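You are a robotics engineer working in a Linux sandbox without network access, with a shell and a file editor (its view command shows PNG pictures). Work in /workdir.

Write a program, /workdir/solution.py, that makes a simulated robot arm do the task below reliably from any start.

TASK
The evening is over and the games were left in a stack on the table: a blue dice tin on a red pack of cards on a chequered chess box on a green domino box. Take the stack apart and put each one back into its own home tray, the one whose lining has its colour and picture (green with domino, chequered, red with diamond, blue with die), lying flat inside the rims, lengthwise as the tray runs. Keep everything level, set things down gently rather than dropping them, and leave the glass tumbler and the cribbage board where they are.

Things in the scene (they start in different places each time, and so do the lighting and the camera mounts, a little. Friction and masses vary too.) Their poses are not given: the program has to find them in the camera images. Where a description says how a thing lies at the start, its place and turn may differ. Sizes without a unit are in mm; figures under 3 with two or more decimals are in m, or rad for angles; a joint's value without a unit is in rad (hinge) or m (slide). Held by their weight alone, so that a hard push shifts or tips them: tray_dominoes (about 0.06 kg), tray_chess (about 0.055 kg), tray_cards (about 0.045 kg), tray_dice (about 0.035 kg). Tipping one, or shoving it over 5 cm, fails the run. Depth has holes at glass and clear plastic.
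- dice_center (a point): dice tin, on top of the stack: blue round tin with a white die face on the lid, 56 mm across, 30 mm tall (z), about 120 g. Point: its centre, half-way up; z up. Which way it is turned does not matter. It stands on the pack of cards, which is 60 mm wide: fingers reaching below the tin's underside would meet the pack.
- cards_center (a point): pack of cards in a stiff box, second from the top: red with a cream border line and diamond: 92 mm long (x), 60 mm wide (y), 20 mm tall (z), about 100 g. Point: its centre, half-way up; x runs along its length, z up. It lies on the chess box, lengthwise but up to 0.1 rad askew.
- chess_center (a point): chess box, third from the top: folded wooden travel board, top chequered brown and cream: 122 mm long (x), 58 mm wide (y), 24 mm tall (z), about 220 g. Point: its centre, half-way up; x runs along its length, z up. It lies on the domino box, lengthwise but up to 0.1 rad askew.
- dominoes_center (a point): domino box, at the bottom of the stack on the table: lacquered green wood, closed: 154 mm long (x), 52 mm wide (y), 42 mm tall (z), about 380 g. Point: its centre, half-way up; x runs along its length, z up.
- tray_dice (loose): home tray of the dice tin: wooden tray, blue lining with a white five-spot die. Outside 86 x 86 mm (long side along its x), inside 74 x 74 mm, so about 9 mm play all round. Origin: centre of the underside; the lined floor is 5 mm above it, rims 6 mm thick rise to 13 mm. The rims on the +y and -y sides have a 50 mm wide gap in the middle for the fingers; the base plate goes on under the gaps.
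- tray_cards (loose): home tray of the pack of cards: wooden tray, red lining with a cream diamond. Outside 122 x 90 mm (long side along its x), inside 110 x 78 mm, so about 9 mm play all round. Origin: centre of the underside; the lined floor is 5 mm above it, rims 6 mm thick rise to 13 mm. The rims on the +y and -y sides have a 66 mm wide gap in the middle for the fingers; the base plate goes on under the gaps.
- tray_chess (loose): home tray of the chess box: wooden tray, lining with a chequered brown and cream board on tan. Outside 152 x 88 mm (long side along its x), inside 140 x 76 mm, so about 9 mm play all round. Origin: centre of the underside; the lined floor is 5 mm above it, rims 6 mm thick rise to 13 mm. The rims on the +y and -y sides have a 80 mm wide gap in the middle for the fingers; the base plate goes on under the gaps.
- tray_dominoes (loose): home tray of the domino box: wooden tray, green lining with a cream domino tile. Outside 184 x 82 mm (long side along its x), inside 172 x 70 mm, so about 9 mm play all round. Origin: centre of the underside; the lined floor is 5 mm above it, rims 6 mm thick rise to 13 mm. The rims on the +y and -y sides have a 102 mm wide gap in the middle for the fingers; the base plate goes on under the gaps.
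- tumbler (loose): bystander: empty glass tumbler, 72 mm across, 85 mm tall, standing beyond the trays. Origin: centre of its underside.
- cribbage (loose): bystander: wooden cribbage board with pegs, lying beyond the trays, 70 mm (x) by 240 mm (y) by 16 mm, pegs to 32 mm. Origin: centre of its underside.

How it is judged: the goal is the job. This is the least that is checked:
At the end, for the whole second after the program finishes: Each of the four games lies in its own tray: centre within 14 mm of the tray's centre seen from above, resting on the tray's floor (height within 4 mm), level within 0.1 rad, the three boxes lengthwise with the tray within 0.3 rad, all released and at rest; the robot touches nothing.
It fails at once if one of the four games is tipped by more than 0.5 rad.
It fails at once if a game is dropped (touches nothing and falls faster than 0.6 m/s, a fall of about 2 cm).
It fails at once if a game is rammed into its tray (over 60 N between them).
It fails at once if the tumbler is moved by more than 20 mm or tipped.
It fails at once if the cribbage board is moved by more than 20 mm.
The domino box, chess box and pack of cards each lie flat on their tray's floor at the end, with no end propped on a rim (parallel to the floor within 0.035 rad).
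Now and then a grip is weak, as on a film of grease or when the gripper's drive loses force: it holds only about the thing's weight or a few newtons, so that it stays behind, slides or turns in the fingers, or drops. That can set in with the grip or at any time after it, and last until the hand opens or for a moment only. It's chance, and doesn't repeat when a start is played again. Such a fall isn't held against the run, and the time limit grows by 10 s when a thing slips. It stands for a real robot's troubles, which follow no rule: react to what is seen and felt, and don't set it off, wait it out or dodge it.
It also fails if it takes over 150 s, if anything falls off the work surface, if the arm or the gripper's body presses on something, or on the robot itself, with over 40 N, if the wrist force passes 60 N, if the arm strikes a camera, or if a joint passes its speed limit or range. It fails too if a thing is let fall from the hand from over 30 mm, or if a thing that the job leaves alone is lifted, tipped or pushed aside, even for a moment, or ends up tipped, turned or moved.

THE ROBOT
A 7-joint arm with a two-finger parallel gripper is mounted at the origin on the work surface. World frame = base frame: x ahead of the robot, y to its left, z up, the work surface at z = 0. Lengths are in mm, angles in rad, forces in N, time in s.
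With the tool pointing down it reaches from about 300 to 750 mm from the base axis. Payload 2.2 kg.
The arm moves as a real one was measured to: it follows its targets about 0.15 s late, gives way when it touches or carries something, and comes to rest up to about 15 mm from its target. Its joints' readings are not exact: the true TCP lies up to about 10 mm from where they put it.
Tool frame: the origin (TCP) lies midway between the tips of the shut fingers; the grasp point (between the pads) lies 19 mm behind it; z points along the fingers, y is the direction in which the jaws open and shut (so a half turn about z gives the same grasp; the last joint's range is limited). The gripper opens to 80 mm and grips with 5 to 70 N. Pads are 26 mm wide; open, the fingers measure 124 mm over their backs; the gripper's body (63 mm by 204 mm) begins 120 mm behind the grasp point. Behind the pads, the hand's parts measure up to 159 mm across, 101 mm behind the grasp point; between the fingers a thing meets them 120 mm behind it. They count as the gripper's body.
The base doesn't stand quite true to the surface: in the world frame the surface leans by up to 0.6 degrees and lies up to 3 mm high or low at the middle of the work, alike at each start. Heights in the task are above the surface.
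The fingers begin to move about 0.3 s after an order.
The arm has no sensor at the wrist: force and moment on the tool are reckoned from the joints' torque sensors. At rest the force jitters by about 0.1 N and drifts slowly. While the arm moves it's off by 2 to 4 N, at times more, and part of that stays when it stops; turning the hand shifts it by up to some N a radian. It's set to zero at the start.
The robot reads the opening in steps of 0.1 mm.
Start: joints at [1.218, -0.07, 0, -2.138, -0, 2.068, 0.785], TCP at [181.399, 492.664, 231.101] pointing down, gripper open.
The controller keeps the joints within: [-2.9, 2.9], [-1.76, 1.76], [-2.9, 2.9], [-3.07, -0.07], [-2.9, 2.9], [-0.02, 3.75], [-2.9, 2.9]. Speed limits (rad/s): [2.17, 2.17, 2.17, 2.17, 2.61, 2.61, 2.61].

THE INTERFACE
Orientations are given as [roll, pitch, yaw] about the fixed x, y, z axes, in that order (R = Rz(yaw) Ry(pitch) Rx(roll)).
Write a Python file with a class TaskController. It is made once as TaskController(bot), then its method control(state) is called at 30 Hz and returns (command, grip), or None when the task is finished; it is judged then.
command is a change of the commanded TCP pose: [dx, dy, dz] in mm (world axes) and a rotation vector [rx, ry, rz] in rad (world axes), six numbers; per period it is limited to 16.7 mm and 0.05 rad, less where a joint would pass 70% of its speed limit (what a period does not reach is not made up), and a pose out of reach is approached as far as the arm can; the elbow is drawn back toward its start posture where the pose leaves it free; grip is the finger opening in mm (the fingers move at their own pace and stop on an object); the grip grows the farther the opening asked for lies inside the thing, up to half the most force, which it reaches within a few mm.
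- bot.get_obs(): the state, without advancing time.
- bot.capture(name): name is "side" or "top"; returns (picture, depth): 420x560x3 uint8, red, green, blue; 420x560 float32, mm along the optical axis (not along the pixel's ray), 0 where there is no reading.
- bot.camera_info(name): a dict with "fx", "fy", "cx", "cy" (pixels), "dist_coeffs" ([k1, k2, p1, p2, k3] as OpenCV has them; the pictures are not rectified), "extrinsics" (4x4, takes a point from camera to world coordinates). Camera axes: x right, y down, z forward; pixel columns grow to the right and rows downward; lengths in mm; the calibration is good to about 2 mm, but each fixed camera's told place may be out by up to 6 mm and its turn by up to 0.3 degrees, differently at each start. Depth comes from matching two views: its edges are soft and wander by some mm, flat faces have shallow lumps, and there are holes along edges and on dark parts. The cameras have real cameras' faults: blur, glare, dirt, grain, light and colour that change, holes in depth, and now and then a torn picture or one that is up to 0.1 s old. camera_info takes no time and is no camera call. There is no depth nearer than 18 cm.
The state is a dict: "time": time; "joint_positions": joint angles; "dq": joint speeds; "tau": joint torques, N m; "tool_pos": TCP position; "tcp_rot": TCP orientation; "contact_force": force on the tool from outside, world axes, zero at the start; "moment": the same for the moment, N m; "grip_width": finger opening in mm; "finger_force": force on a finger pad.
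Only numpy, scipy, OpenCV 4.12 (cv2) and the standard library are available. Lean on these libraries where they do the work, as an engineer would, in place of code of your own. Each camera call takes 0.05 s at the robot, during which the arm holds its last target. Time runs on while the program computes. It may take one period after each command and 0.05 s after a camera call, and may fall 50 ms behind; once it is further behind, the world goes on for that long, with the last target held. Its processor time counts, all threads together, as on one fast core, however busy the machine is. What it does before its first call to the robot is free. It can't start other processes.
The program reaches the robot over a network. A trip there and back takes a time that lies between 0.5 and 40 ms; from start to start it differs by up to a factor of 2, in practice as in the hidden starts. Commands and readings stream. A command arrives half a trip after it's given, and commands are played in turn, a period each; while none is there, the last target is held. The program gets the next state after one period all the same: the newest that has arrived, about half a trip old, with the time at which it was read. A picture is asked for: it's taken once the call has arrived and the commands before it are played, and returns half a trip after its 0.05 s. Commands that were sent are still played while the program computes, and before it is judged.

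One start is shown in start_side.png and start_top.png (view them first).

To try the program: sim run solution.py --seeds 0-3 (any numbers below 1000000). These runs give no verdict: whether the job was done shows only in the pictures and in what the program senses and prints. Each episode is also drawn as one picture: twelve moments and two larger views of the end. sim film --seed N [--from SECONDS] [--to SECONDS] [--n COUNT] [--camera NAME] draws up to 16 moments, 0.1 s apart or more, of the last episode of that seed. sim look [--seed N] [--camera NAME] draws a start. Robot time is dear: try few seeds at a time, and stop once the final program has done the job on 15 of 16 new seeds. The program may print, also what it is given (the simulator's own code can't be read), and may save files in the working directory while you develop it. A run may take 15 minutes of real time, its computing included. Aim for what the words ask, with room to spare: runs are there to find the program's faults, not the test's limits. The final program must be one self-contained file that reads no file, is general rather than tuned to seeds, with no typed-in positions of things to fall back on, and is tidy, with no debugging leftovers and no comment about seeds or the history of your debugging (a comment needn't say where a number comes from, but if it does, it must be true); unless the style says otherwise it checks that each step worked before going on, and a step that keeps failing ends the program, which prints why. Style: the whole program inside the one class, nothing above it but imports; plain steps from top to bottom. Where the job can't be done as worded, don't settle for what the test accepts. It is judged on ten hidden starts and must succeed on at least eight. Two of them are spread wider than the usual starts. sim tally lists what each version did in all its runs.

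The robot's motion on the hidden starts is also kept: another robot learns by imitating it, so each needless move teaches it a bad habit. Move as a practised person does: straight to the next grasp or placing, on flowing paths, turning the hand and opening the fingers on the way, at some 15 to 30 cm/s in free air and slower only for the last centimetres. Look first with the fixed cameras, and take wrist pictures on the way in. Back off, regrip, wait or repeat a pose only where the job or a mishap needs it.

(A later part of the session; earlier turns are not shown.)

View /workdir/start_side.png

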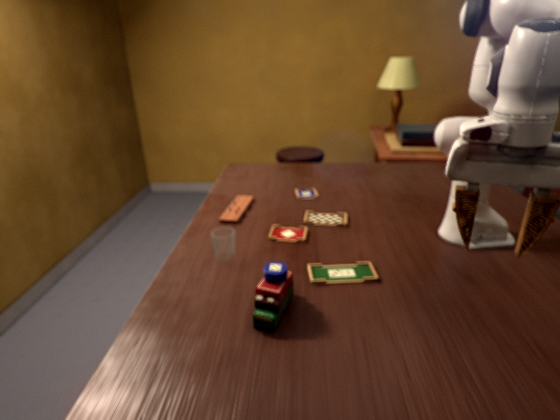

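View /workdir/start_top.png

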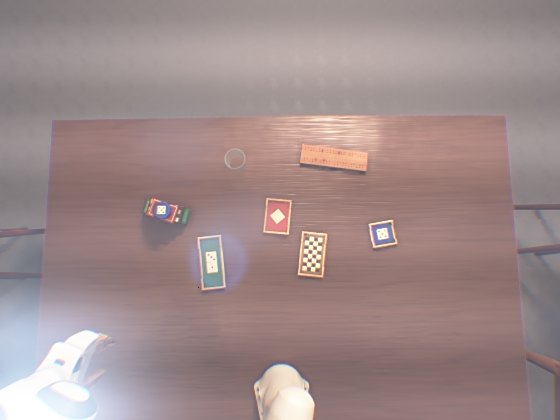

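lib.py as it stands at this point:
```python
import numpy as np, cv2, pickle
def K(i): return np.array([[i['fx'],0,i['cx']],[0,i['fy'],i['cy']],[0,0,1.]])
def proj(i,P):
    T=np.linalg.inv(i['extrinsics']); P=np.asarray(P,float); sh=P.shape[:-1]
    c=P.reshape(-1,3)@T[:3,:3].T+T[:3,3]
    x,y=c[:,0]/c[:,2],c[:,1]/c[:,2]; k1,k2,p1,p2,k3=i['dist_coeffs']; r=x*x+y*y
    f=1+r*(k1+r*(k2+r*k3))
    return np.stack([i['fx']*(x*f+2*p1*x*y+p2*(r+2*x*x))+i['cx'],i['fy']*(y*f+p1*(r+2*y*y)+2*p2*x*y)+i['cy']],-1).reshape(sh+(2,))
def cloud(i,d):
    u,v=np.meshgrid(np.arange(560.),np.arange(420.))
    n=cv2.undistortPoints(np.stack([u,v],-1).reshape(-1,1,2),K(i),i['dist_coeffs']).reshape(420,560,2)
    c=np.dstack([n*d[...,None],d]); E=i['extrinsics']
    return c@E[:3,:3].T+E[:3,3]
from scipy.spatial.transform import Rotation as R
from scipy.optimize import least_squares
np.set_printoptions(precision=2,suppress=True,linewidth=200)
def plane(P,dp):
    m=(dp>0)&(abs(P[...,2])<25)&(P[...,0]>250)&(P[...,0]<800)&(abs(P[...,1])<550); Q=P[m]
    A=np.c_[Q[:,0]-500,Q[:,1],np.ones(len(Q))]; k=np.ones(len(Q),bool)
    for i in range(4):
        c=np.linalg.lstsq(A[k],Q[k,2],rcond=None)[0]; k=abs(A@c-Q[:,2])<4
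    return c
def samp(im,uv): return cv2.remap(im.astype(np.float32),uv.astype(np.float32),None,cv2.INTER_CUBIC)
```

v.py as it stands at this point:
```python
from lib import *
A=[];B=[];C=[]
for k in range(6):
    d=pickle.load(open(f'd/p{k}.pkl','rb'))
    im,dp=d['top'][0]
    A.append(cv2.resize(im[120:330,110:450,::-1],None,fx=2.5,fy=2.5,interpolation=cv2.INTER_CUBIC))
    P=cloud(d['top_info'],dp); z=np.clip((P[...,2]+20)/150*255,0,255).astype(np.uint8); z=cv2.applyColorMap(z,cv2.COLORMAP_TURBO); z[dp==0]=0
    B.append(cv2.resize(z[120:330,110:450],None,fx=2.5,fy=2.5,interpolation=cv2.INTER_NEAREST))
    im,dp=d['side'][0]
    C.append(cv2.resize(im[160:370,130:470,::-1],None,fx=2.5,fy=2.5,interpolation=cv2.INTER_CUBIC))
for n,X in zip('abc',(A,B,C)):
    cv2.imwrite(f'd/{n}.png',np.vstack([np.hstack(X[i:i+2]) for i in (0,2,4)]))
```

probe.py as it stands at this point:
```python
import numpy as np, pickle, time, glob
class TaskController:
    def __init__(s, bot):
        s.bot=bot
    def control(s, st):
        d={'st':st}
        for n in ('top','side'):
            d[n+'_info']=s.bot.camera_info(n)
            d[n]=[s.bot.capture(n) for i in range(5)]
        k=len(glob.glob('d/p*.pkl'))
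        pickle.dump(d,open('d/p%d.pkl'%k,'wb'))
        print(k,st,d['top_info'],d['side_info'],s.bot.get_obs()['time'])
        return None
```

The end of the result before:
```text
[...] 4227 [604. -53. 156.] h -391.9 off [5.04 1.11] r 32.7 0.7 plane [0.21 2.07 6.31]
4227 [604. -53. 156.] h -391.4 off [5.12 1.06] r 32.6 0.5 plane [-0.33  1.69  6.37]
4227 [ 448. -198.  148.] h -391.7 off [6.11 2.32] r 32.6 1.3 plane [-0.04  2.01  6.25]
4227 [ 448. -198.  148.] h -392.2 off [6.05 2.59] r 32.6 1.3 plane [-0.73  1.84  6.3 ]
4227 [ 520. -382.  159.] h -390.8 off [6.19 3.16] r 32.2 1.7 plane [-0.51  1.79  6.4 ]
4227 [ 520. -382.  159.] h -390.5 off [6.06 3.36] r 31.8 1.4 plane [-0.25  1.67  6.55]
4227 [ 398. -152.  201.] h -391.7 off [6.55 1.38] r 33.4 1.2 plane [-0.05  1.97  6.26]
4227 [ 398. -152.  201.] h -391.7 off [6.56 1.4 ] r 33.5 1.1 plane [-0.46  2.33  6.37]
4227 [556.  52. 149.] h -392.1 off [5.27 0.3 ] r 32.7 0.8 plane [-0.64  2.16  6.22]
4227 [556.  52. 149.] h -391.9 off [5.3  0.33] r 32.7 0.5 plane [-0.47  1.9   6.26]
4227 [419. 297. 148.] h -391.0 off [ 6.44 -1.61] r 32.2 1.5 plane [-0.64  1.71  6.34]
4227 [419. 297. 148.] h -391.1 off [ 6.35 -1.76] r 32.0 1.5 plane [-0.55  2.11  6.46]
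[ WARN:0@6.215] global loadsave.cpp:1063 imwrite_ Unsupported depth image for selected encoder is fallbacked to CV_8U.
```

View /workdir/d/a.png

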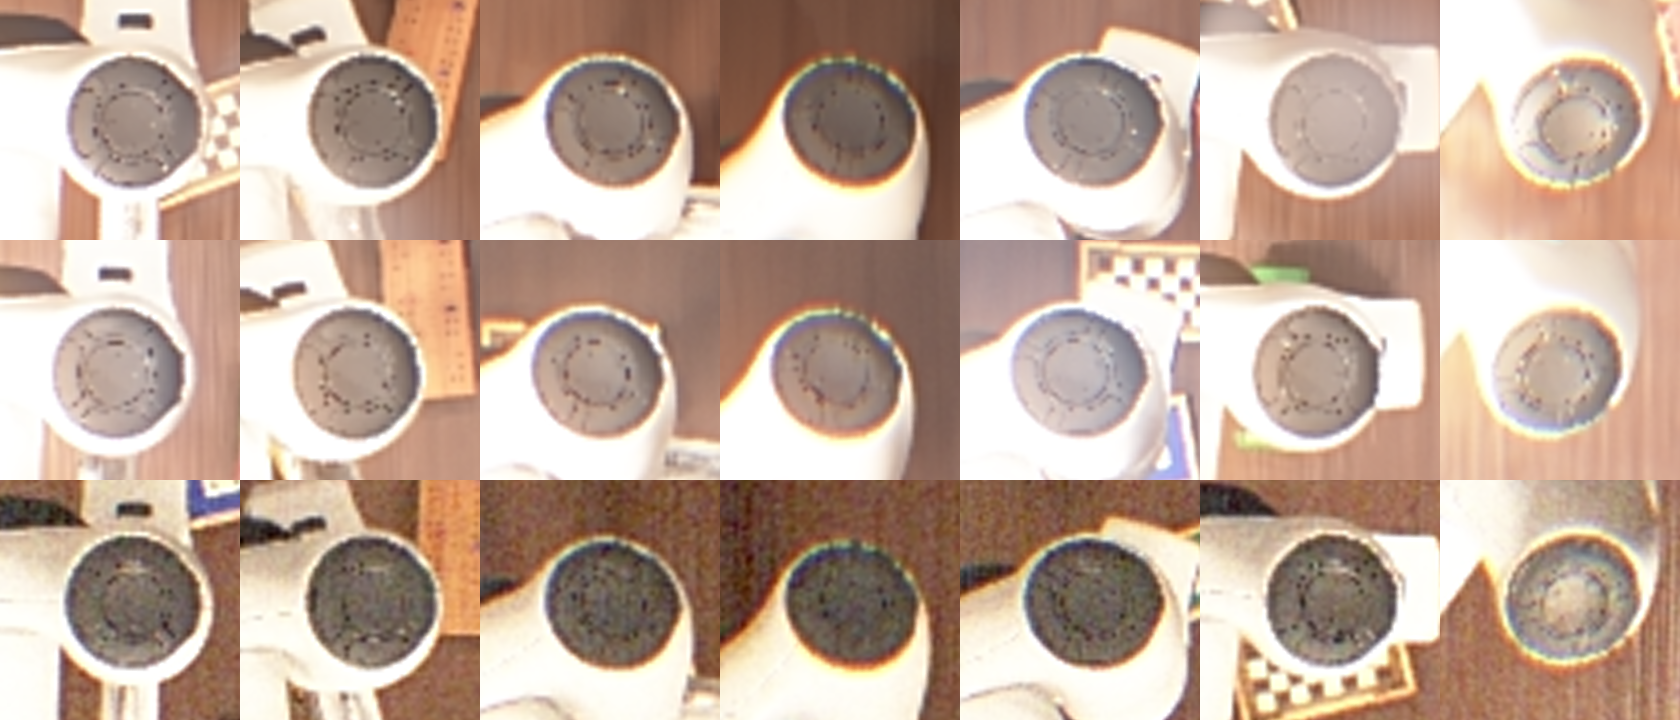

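```bash
cd /workdir; sed -i "s#k=len(glob.glob('d/p\*.pkl'))#import os; k=os.getpid()#; s#print(k,st.*#print(k)#; s#range(5)#range(3)#" probe.py; sim run probe.py --seeds 6-17 | grep -v peaks | tr '\n' ' '; cat > v.py <<'E'
from lib import *
import glob
A=[]
for f in sorted(glob.glob('d/p????*.pkl')):
    d=pickle.load(open(f,'rb'))
    im,dp=d['top'][0]
    A.append(cv2.resize(im[120:330,110:450,::-1],None,fx=1.8,fy=1.8,interpolation=cv2.INTER_CUBIC))
cv2.imwrite(f'd/a.png',np.vstack([np.hstack(A[i:i+3]) for i in (0,3,6,9)]))
E
python3 v.py
```

View /workdir/d/a.png

```text
seed 6: ran (1.76 s)   printed:     12873 seed 7: ran (1.73 s)   printed:     12877 seed 8: ran (1.7 s)   printed:     12878 seed 9: ran (1.72 s)   printed:     12876 seed 10: ran (1.69 s)   printed:     14252 seed 11: ran (1.72 s)   printed:     14255 seed 12: ran (1.76 s)   printed:     14258 seed 13: ran (1.72 s)   printed:     14261 seed 14: ran (1.74 s)   printed:     15650 seed 15: ran (1.7 s)   printed:     15683 seed 16: ran (1.7 s)   printed:     15686 seed 17: ran (1.69 s)   printed:     15689 12 run
```

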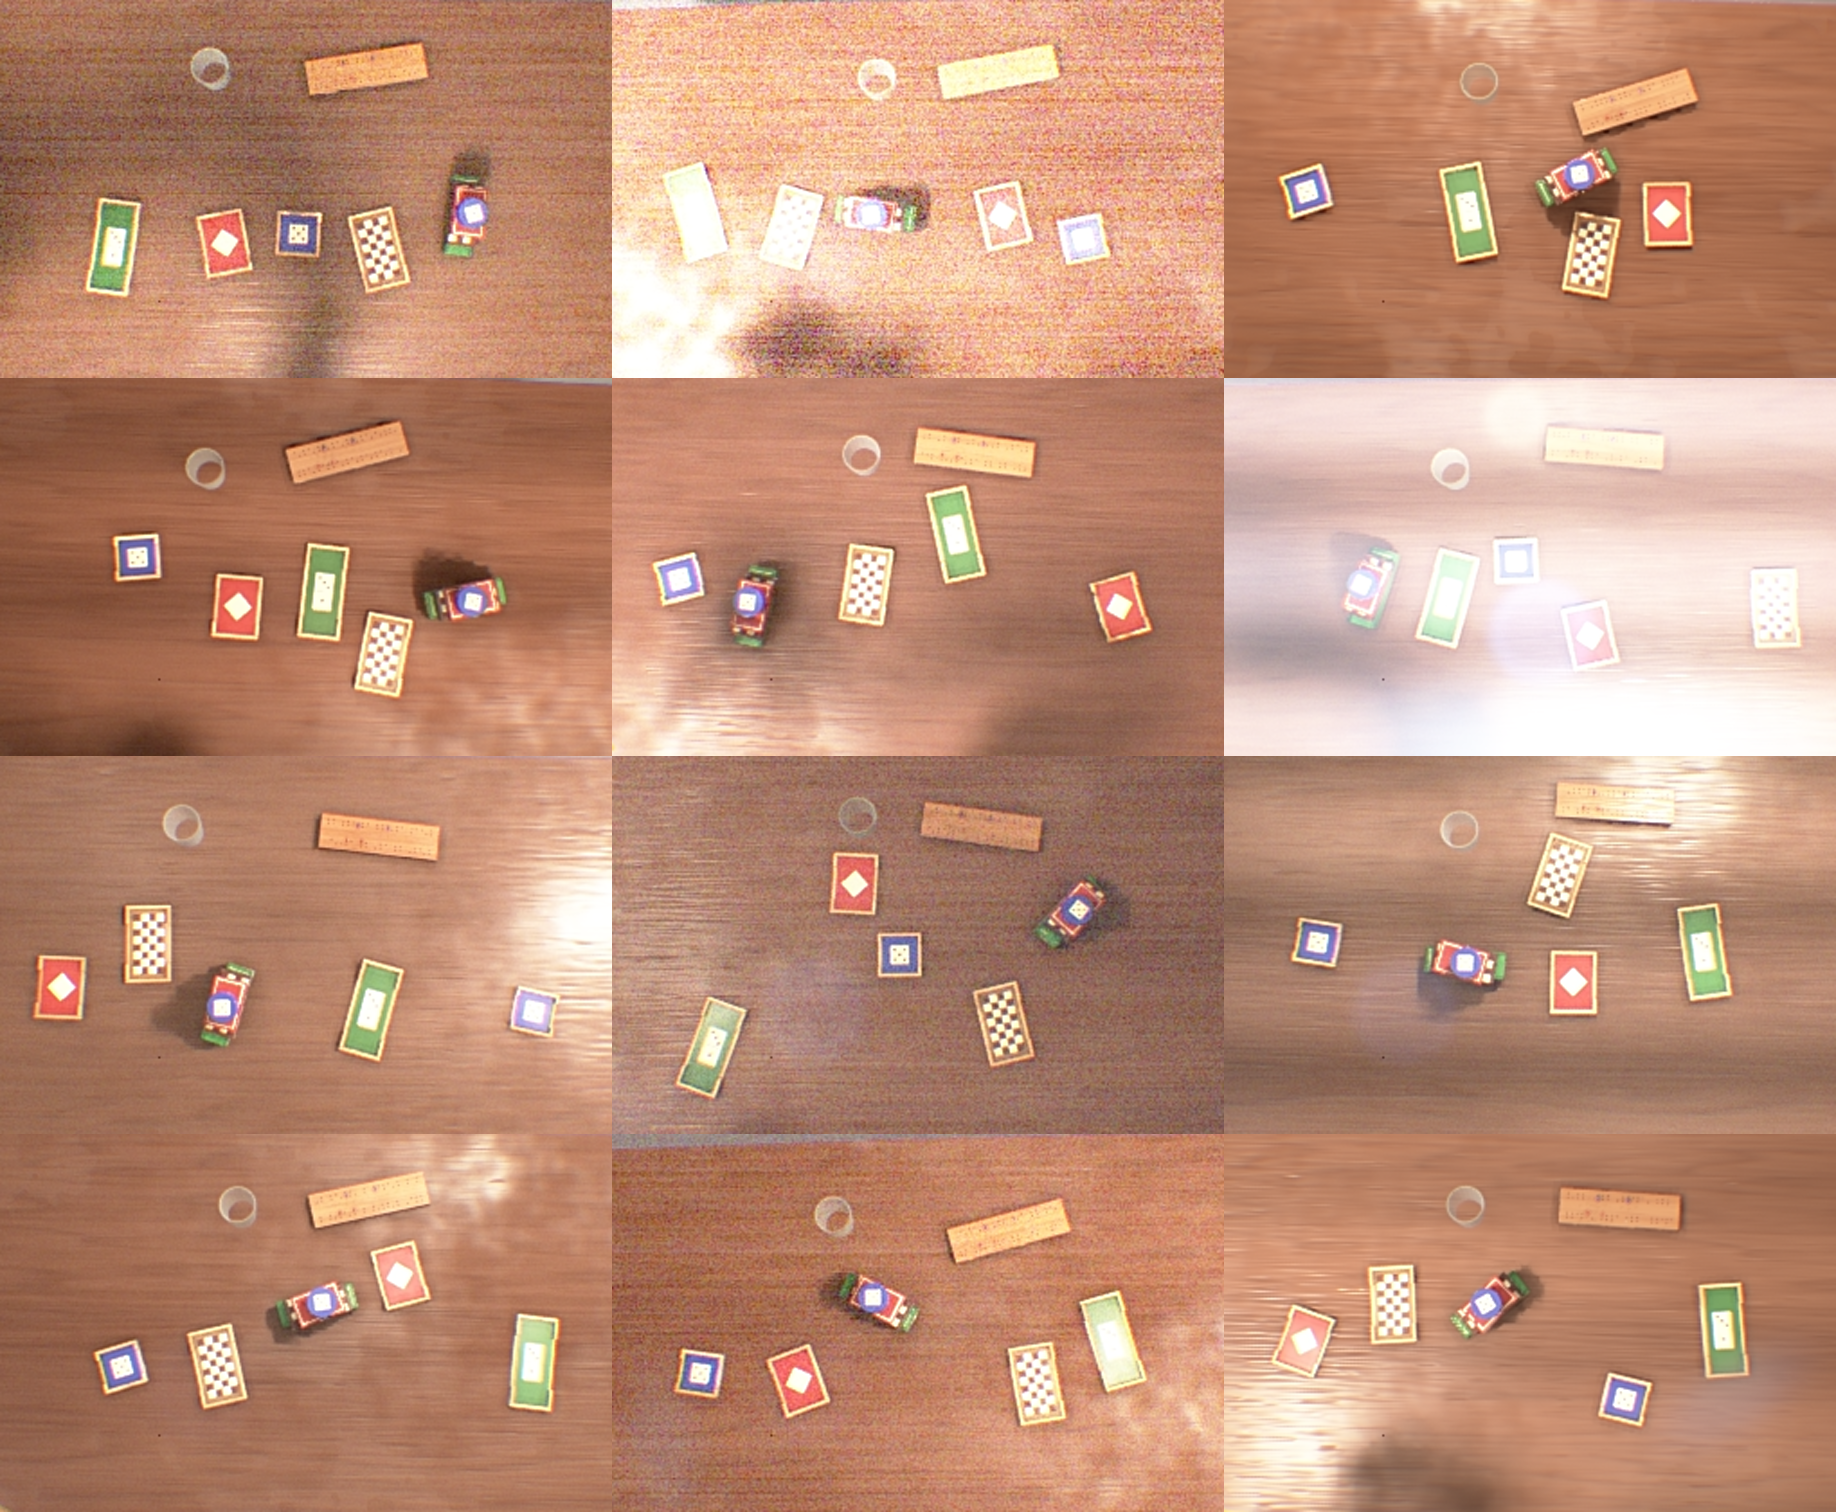

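```bash
cd /workdir; cat > t1.py <<'E'
from lib import *
import glob,time
SZ=dict(dom=(184,82),chess=(152,88),cards=(122,90),dice=(86,86))
def ortho(info,pl,im,c,yaw,half,z,res):
    u,v=np.meshgrid(np.arange(-half[0],half[0]+.01,res),np.arange(-half[1],half[1]+.01,res))
    x=c[0]+u*np.cos(yaw)-v*np.sin(yaw); y=c[1]+u*np.sin(yaw)+v*np.cos(yaw)
    return samp(im,proj(info,np.dstack([x,y,z+pl[0]*(x-500)+pl[1]*y+pl[2]])))
acc={k:[] for k in SZ}; acs={k:[] for k in SZ}; ST=[]
for f in sorted(glob.glob('d/p*.pkl')):
    d=pickle.load(open(f,'rb')); info=d['top_info']
    im=np.median([a[0] for a in d['top'][:3]],0); dp=np.median([a[1] for a in d['top'][:3]],0)
    P=cloud(info,dp); pl=plane(P,dp); H=P[...,2]-(pl[0]*(P[...,0]-500)+pl[1]*P[...,1]+pl[2]); H[dp==0]=0
    t=time.time()
    g=ortho(info,pl,im[...,1],(520,0),0,(300,600),10,3); h=ortho(info,pl,H,(520,0),0,(300,600),10,3)
    g=cv2.GaussianBlur(g,(0,0),.8); gx=cv2.Sobel(g,-1,1,0)/8; gy=cv2.Sobel(g,-1,0,1)/8
    n=np.hypot(gx,gy)+4; gx/=n; gy/=n
    hs=cv2.blur(h,(15,15)); ok=(hs>2.5)&(hs<11)
    out=[]
    for k,(L,W) in SZ.items():
        ys,xs=np.nonzero(ok); best=(-9,)
        for a in np.arange(0,np.pi,.06):
            c,s=np.cos(a),np.sin(a); G=[gx*c+gy*s,-gx*s+gy*c]; sc=[]
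            for ax,(A,B) in enumerate(((L,W),(W,L))):
                for sg in (-1,1):
                    for part in np.linspace(-.45*B,.45*B,12).reshape(3,4):
                        u,v=(sg*A/2+0*part,part) if ax==0 else (part,sg*A/2+0*part)
                        X=np.clip(xs[:,None]+np.rint((u*c-v*s)/3).astype(int),0,200);Y=np.clip(ys[:,None]+np.rint((u*s+v*c)/3).astype(int),0,400)
                        sc.append(-sg*G[ax][Y,X].mean(1))
            sc=np.sort(sc,0)[:6].mean(0); i=sc.argmax()
            if sc[i]>best[0]: best=(sc[i],xs[i],ys[i],a)
        cv2.circle(ok.view(np.uint8),(int(best[1]),int(best[2])),25,0,-1)
        p=(220+3*best[1],-600+3*best[2]); out.append((k,round(float(best[0]),2),int(p[0]),int(p[1]),round(float(best[3]),2),round(float(hs[best[2],best[1]]),1)))
        acc[k].append(ortho(info,pl,im,p,best[3],(100,55),5,1))
    m=(H>100)&(H<130)&(P[...,0]>300)&(P[...,0]<800); c=np.median(P[m],0); m=(H>30)&(np.hypot(*(P[...,:2]-c[:2]).transpose(2,0,1))<100)
    w,V=np.linalg.eigh(np.cov(P[m][:,:2].T)); a=np.arctan2(V[1,1],V[0,1])
    ST.append(ortho(info,pl,im,c,a,(100,55),86,1))
    m=(H>100)&(np.hypot(*(P[...,:2]-c[:2]).transpose(2,0,1))<16)
    print(f,pl*[1e3,1e3,1],'tin',np.median(H[m]).round(1),out)
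cv2.imwrite('d/a.png',np.vstack([np.hstack([acc[k][i] for k in SZ]+[ST[i]]+[acc[k][i+9] for k in SZ]+[ST[i+9]]) for i in range(9)])[...,::-1].clip(0,255).astype(np.uint8))
E
python3 t1.py
```

View /workdir/d/a.png

```text
d/p0.pkl [-3.17 -1.52 -3.25] tin 118.5 [('dom', 0.83, 571, -66, 2.94, 6.6), ('chess', 0.83, 451, -501, 0.0, 5.1), ('cards', 0.86, 592, -282, 0.3, 5.3), ('dice', 0.81, 499, 423, 1.44, 6.3)]
d/p1.pkl [-0.61  2.24  6.21] tin 114.1 [('dom', 0.88, 421, -300, 2.82, 6.9), ('chess', 0.85, 610, 141, 2.88, 5.9), ('cards', 0.86, 646, -324, 0.06, 5.7), ('dice', 0.88, 523, -114, 1.38, 5.6)]
d/p12873.pkl [-4.61 -2.62 -2.58] tin 115.1 [('dom', 0.73, 436, 348, 3.0, 3.6), ('chess', 0.88, 439, -180, 0.24, 6.1), ('cards', 0.76, 448, 126, 0.18, 4.6), ('dice', 0.8, 469, -21, 1.5, 5.9)]
d/p12876.pkl [-2.7   1.44  4.54] tin 115.9 [('dom', 0.66, 529, 426, 0.3, 5.1), ('chess', 0.72, 493, 234, 2.82, 5.2), ('cards', 0.79, 505, -189, 0.18, 5.6), ('dice', 0.84, 454, -348, 1.74, 4.5)]
d/p12877.pkl [-0.5   0.87 -4.17] tin 116.7 [('dom', 0.89, 505, 114, 0.24, 7.0), ('chess', 0.86, 427, -132, 3.0, 5.8), ('cards', 0.85, 511, -279, 0.06, 5.9), ('dice', 0.88, 535, 441, 0.36, 5.2)]
d/p12878.pkl [-4.21  1.7   3.95] tin 116.6 [('dom', 0.89, 502, -75, 3.06, 4.6), ('chess', 0.89, 382, -198, 3.0, 6.3), ('cards', 0.87, 469, 93, 3.06, 4.8), ('dice', 0.86, 562, 294, 0.06, 7.2)]
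d/p14252.pkl [-4.7   5.4  -0.32] tin 117.5 [('dom', 0.88, 598, -111, 0.24, 5.5), ('chess', 0.8, 490, 69, 3.0, 6.4), ('cards', 0.85, 457, -447, 0.3, 3.8), ('dice', 0.85, 493, 447, 1.86, 6.1)]
d/p14255.pkl [-7.65  0.82  8.62] tin 116.1 [('dom', 0.73, 490, 156, 2.88, 5.0), ('chess', 0.68, 463, -495, 0.0, 6.9), ('cards', 0.56, 412, -126, 0.18, 5.0), ('dice', 0.6, 562, 21, 0.06, 4.8)]
d/p14258.pkl [-1.85  4.93  1.09] tin 115.7 [('dom', 0.85, 427, -156, 2.88, 7.0), ('chess', 0.84, 556, 285, 0.0, 5.5), ('cards', 0.65, 466, 456, 3.12, 4.4), ('dice', 0.65, 424, -483, 1.38, 4.8)]
d/p14261.pkl [-1.21  2.08 -1.53] tin 117.1 [('dom', 0.76, 349, 399, 2.82, 6.4), ('chess', 0.85, 391, -186, 0.24, 4.4), ('cards', 0.81, 676, 111, 3.06, 4.3), ('dice', 0.84, 532, 21, 3.12, 6.2)]
d/p15650.pkl [-3.81  0.55  2.36] tin 116.2 [('dom', 0.74, 526, -375, 0.12, 4.8), ('chess', 0.82, 673, -84, 2.82, 5.9), ('cards', 0.83, 457, -117, 3.12, 6.0), ('dice', 0.86, 526, 396, 1.44, 4.4)]
d/p15683.pkl [-7.63  3.62  8.62] tin 116.1 [('dom', 0.78, 469, -462, 3.06, 5.4), ('chess', 0.89, 454, 168, 0.24, 4.2), ('cards', 0.87, 640, -192, 0.3, 5.8), ('dice', 0.85, 448, 363, 0.3, 7.1)]
d/p15686.pkl [-2.59 -1.78 -6.87] tin 117.4 [('dom', 0.85, 517, -399, 0.24, 5.1), ('chess', 0.75, 436, -243, 0.12, 3.9), ('cards', 0.74, 454, 234, 0.36, 5.0), ('dice', 0.82, 469, 435, 1.44, 6.1)]
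d/p15689.pkl [-7.18  3.61  1.53] tin 114.7 [('dom', 0.8, 529, -384, 0.06, 4.6), ('chess', 0.87, 571, 273, 0.06, 7.4), ('cards', 0.8, 493, 450, 2.82, 4.9), ('dice', 0.87, 391, -189, 2.88, 5.9)]
d/p2.pkl [-4.65  3.79 -2.14] tin 118.1 [('dom', 0.76, 532, 285, 0.18, 6.4), ('chess', 0.8, 508, 36, 2.82, 6.0), ('cards', 0.76, 523, 477, 2.94, 5.1), ('dice', 0.85, 589, -348, 1.5, 6.5)]
d/p3.pkl [-5.5   7.25 -0.74] tin 115.9 [('dom', 0.84, 415, 192, 3.06, 5.6), ('chess', 0.85, 418, -330, 0.0, 6.2), ('cards', 0.86, 553, 333, 3.12, 6.0), ('dice', 0.86, 403, -180, 1.38, 4.8)]
d/p4.pkl [-5.15  1.3  -1.41] tin 116.6 [('dom', 0.85, 532, -255, 2.94, 5.1), ('chess', 0.8, 667, 183, 3.12, 6.3), ('cards', 0.83, 523, -102, 3.06, 5.5), ('dice', 0.84, 499, -387, 0.06, 7.3)]
d/p5.pkl [-4.42  2.55 -2.91] tin 115.4 [('dom', 0.78, 403, 456, 2.82, 6.5), ('chess', 0.84, 550, 117, 2.94, 5.2), ('cards', 0.85, 550, -192, 0.24, 3.8), ('dice', 0.84, 391, 192, 2.82, 5.7)]
```

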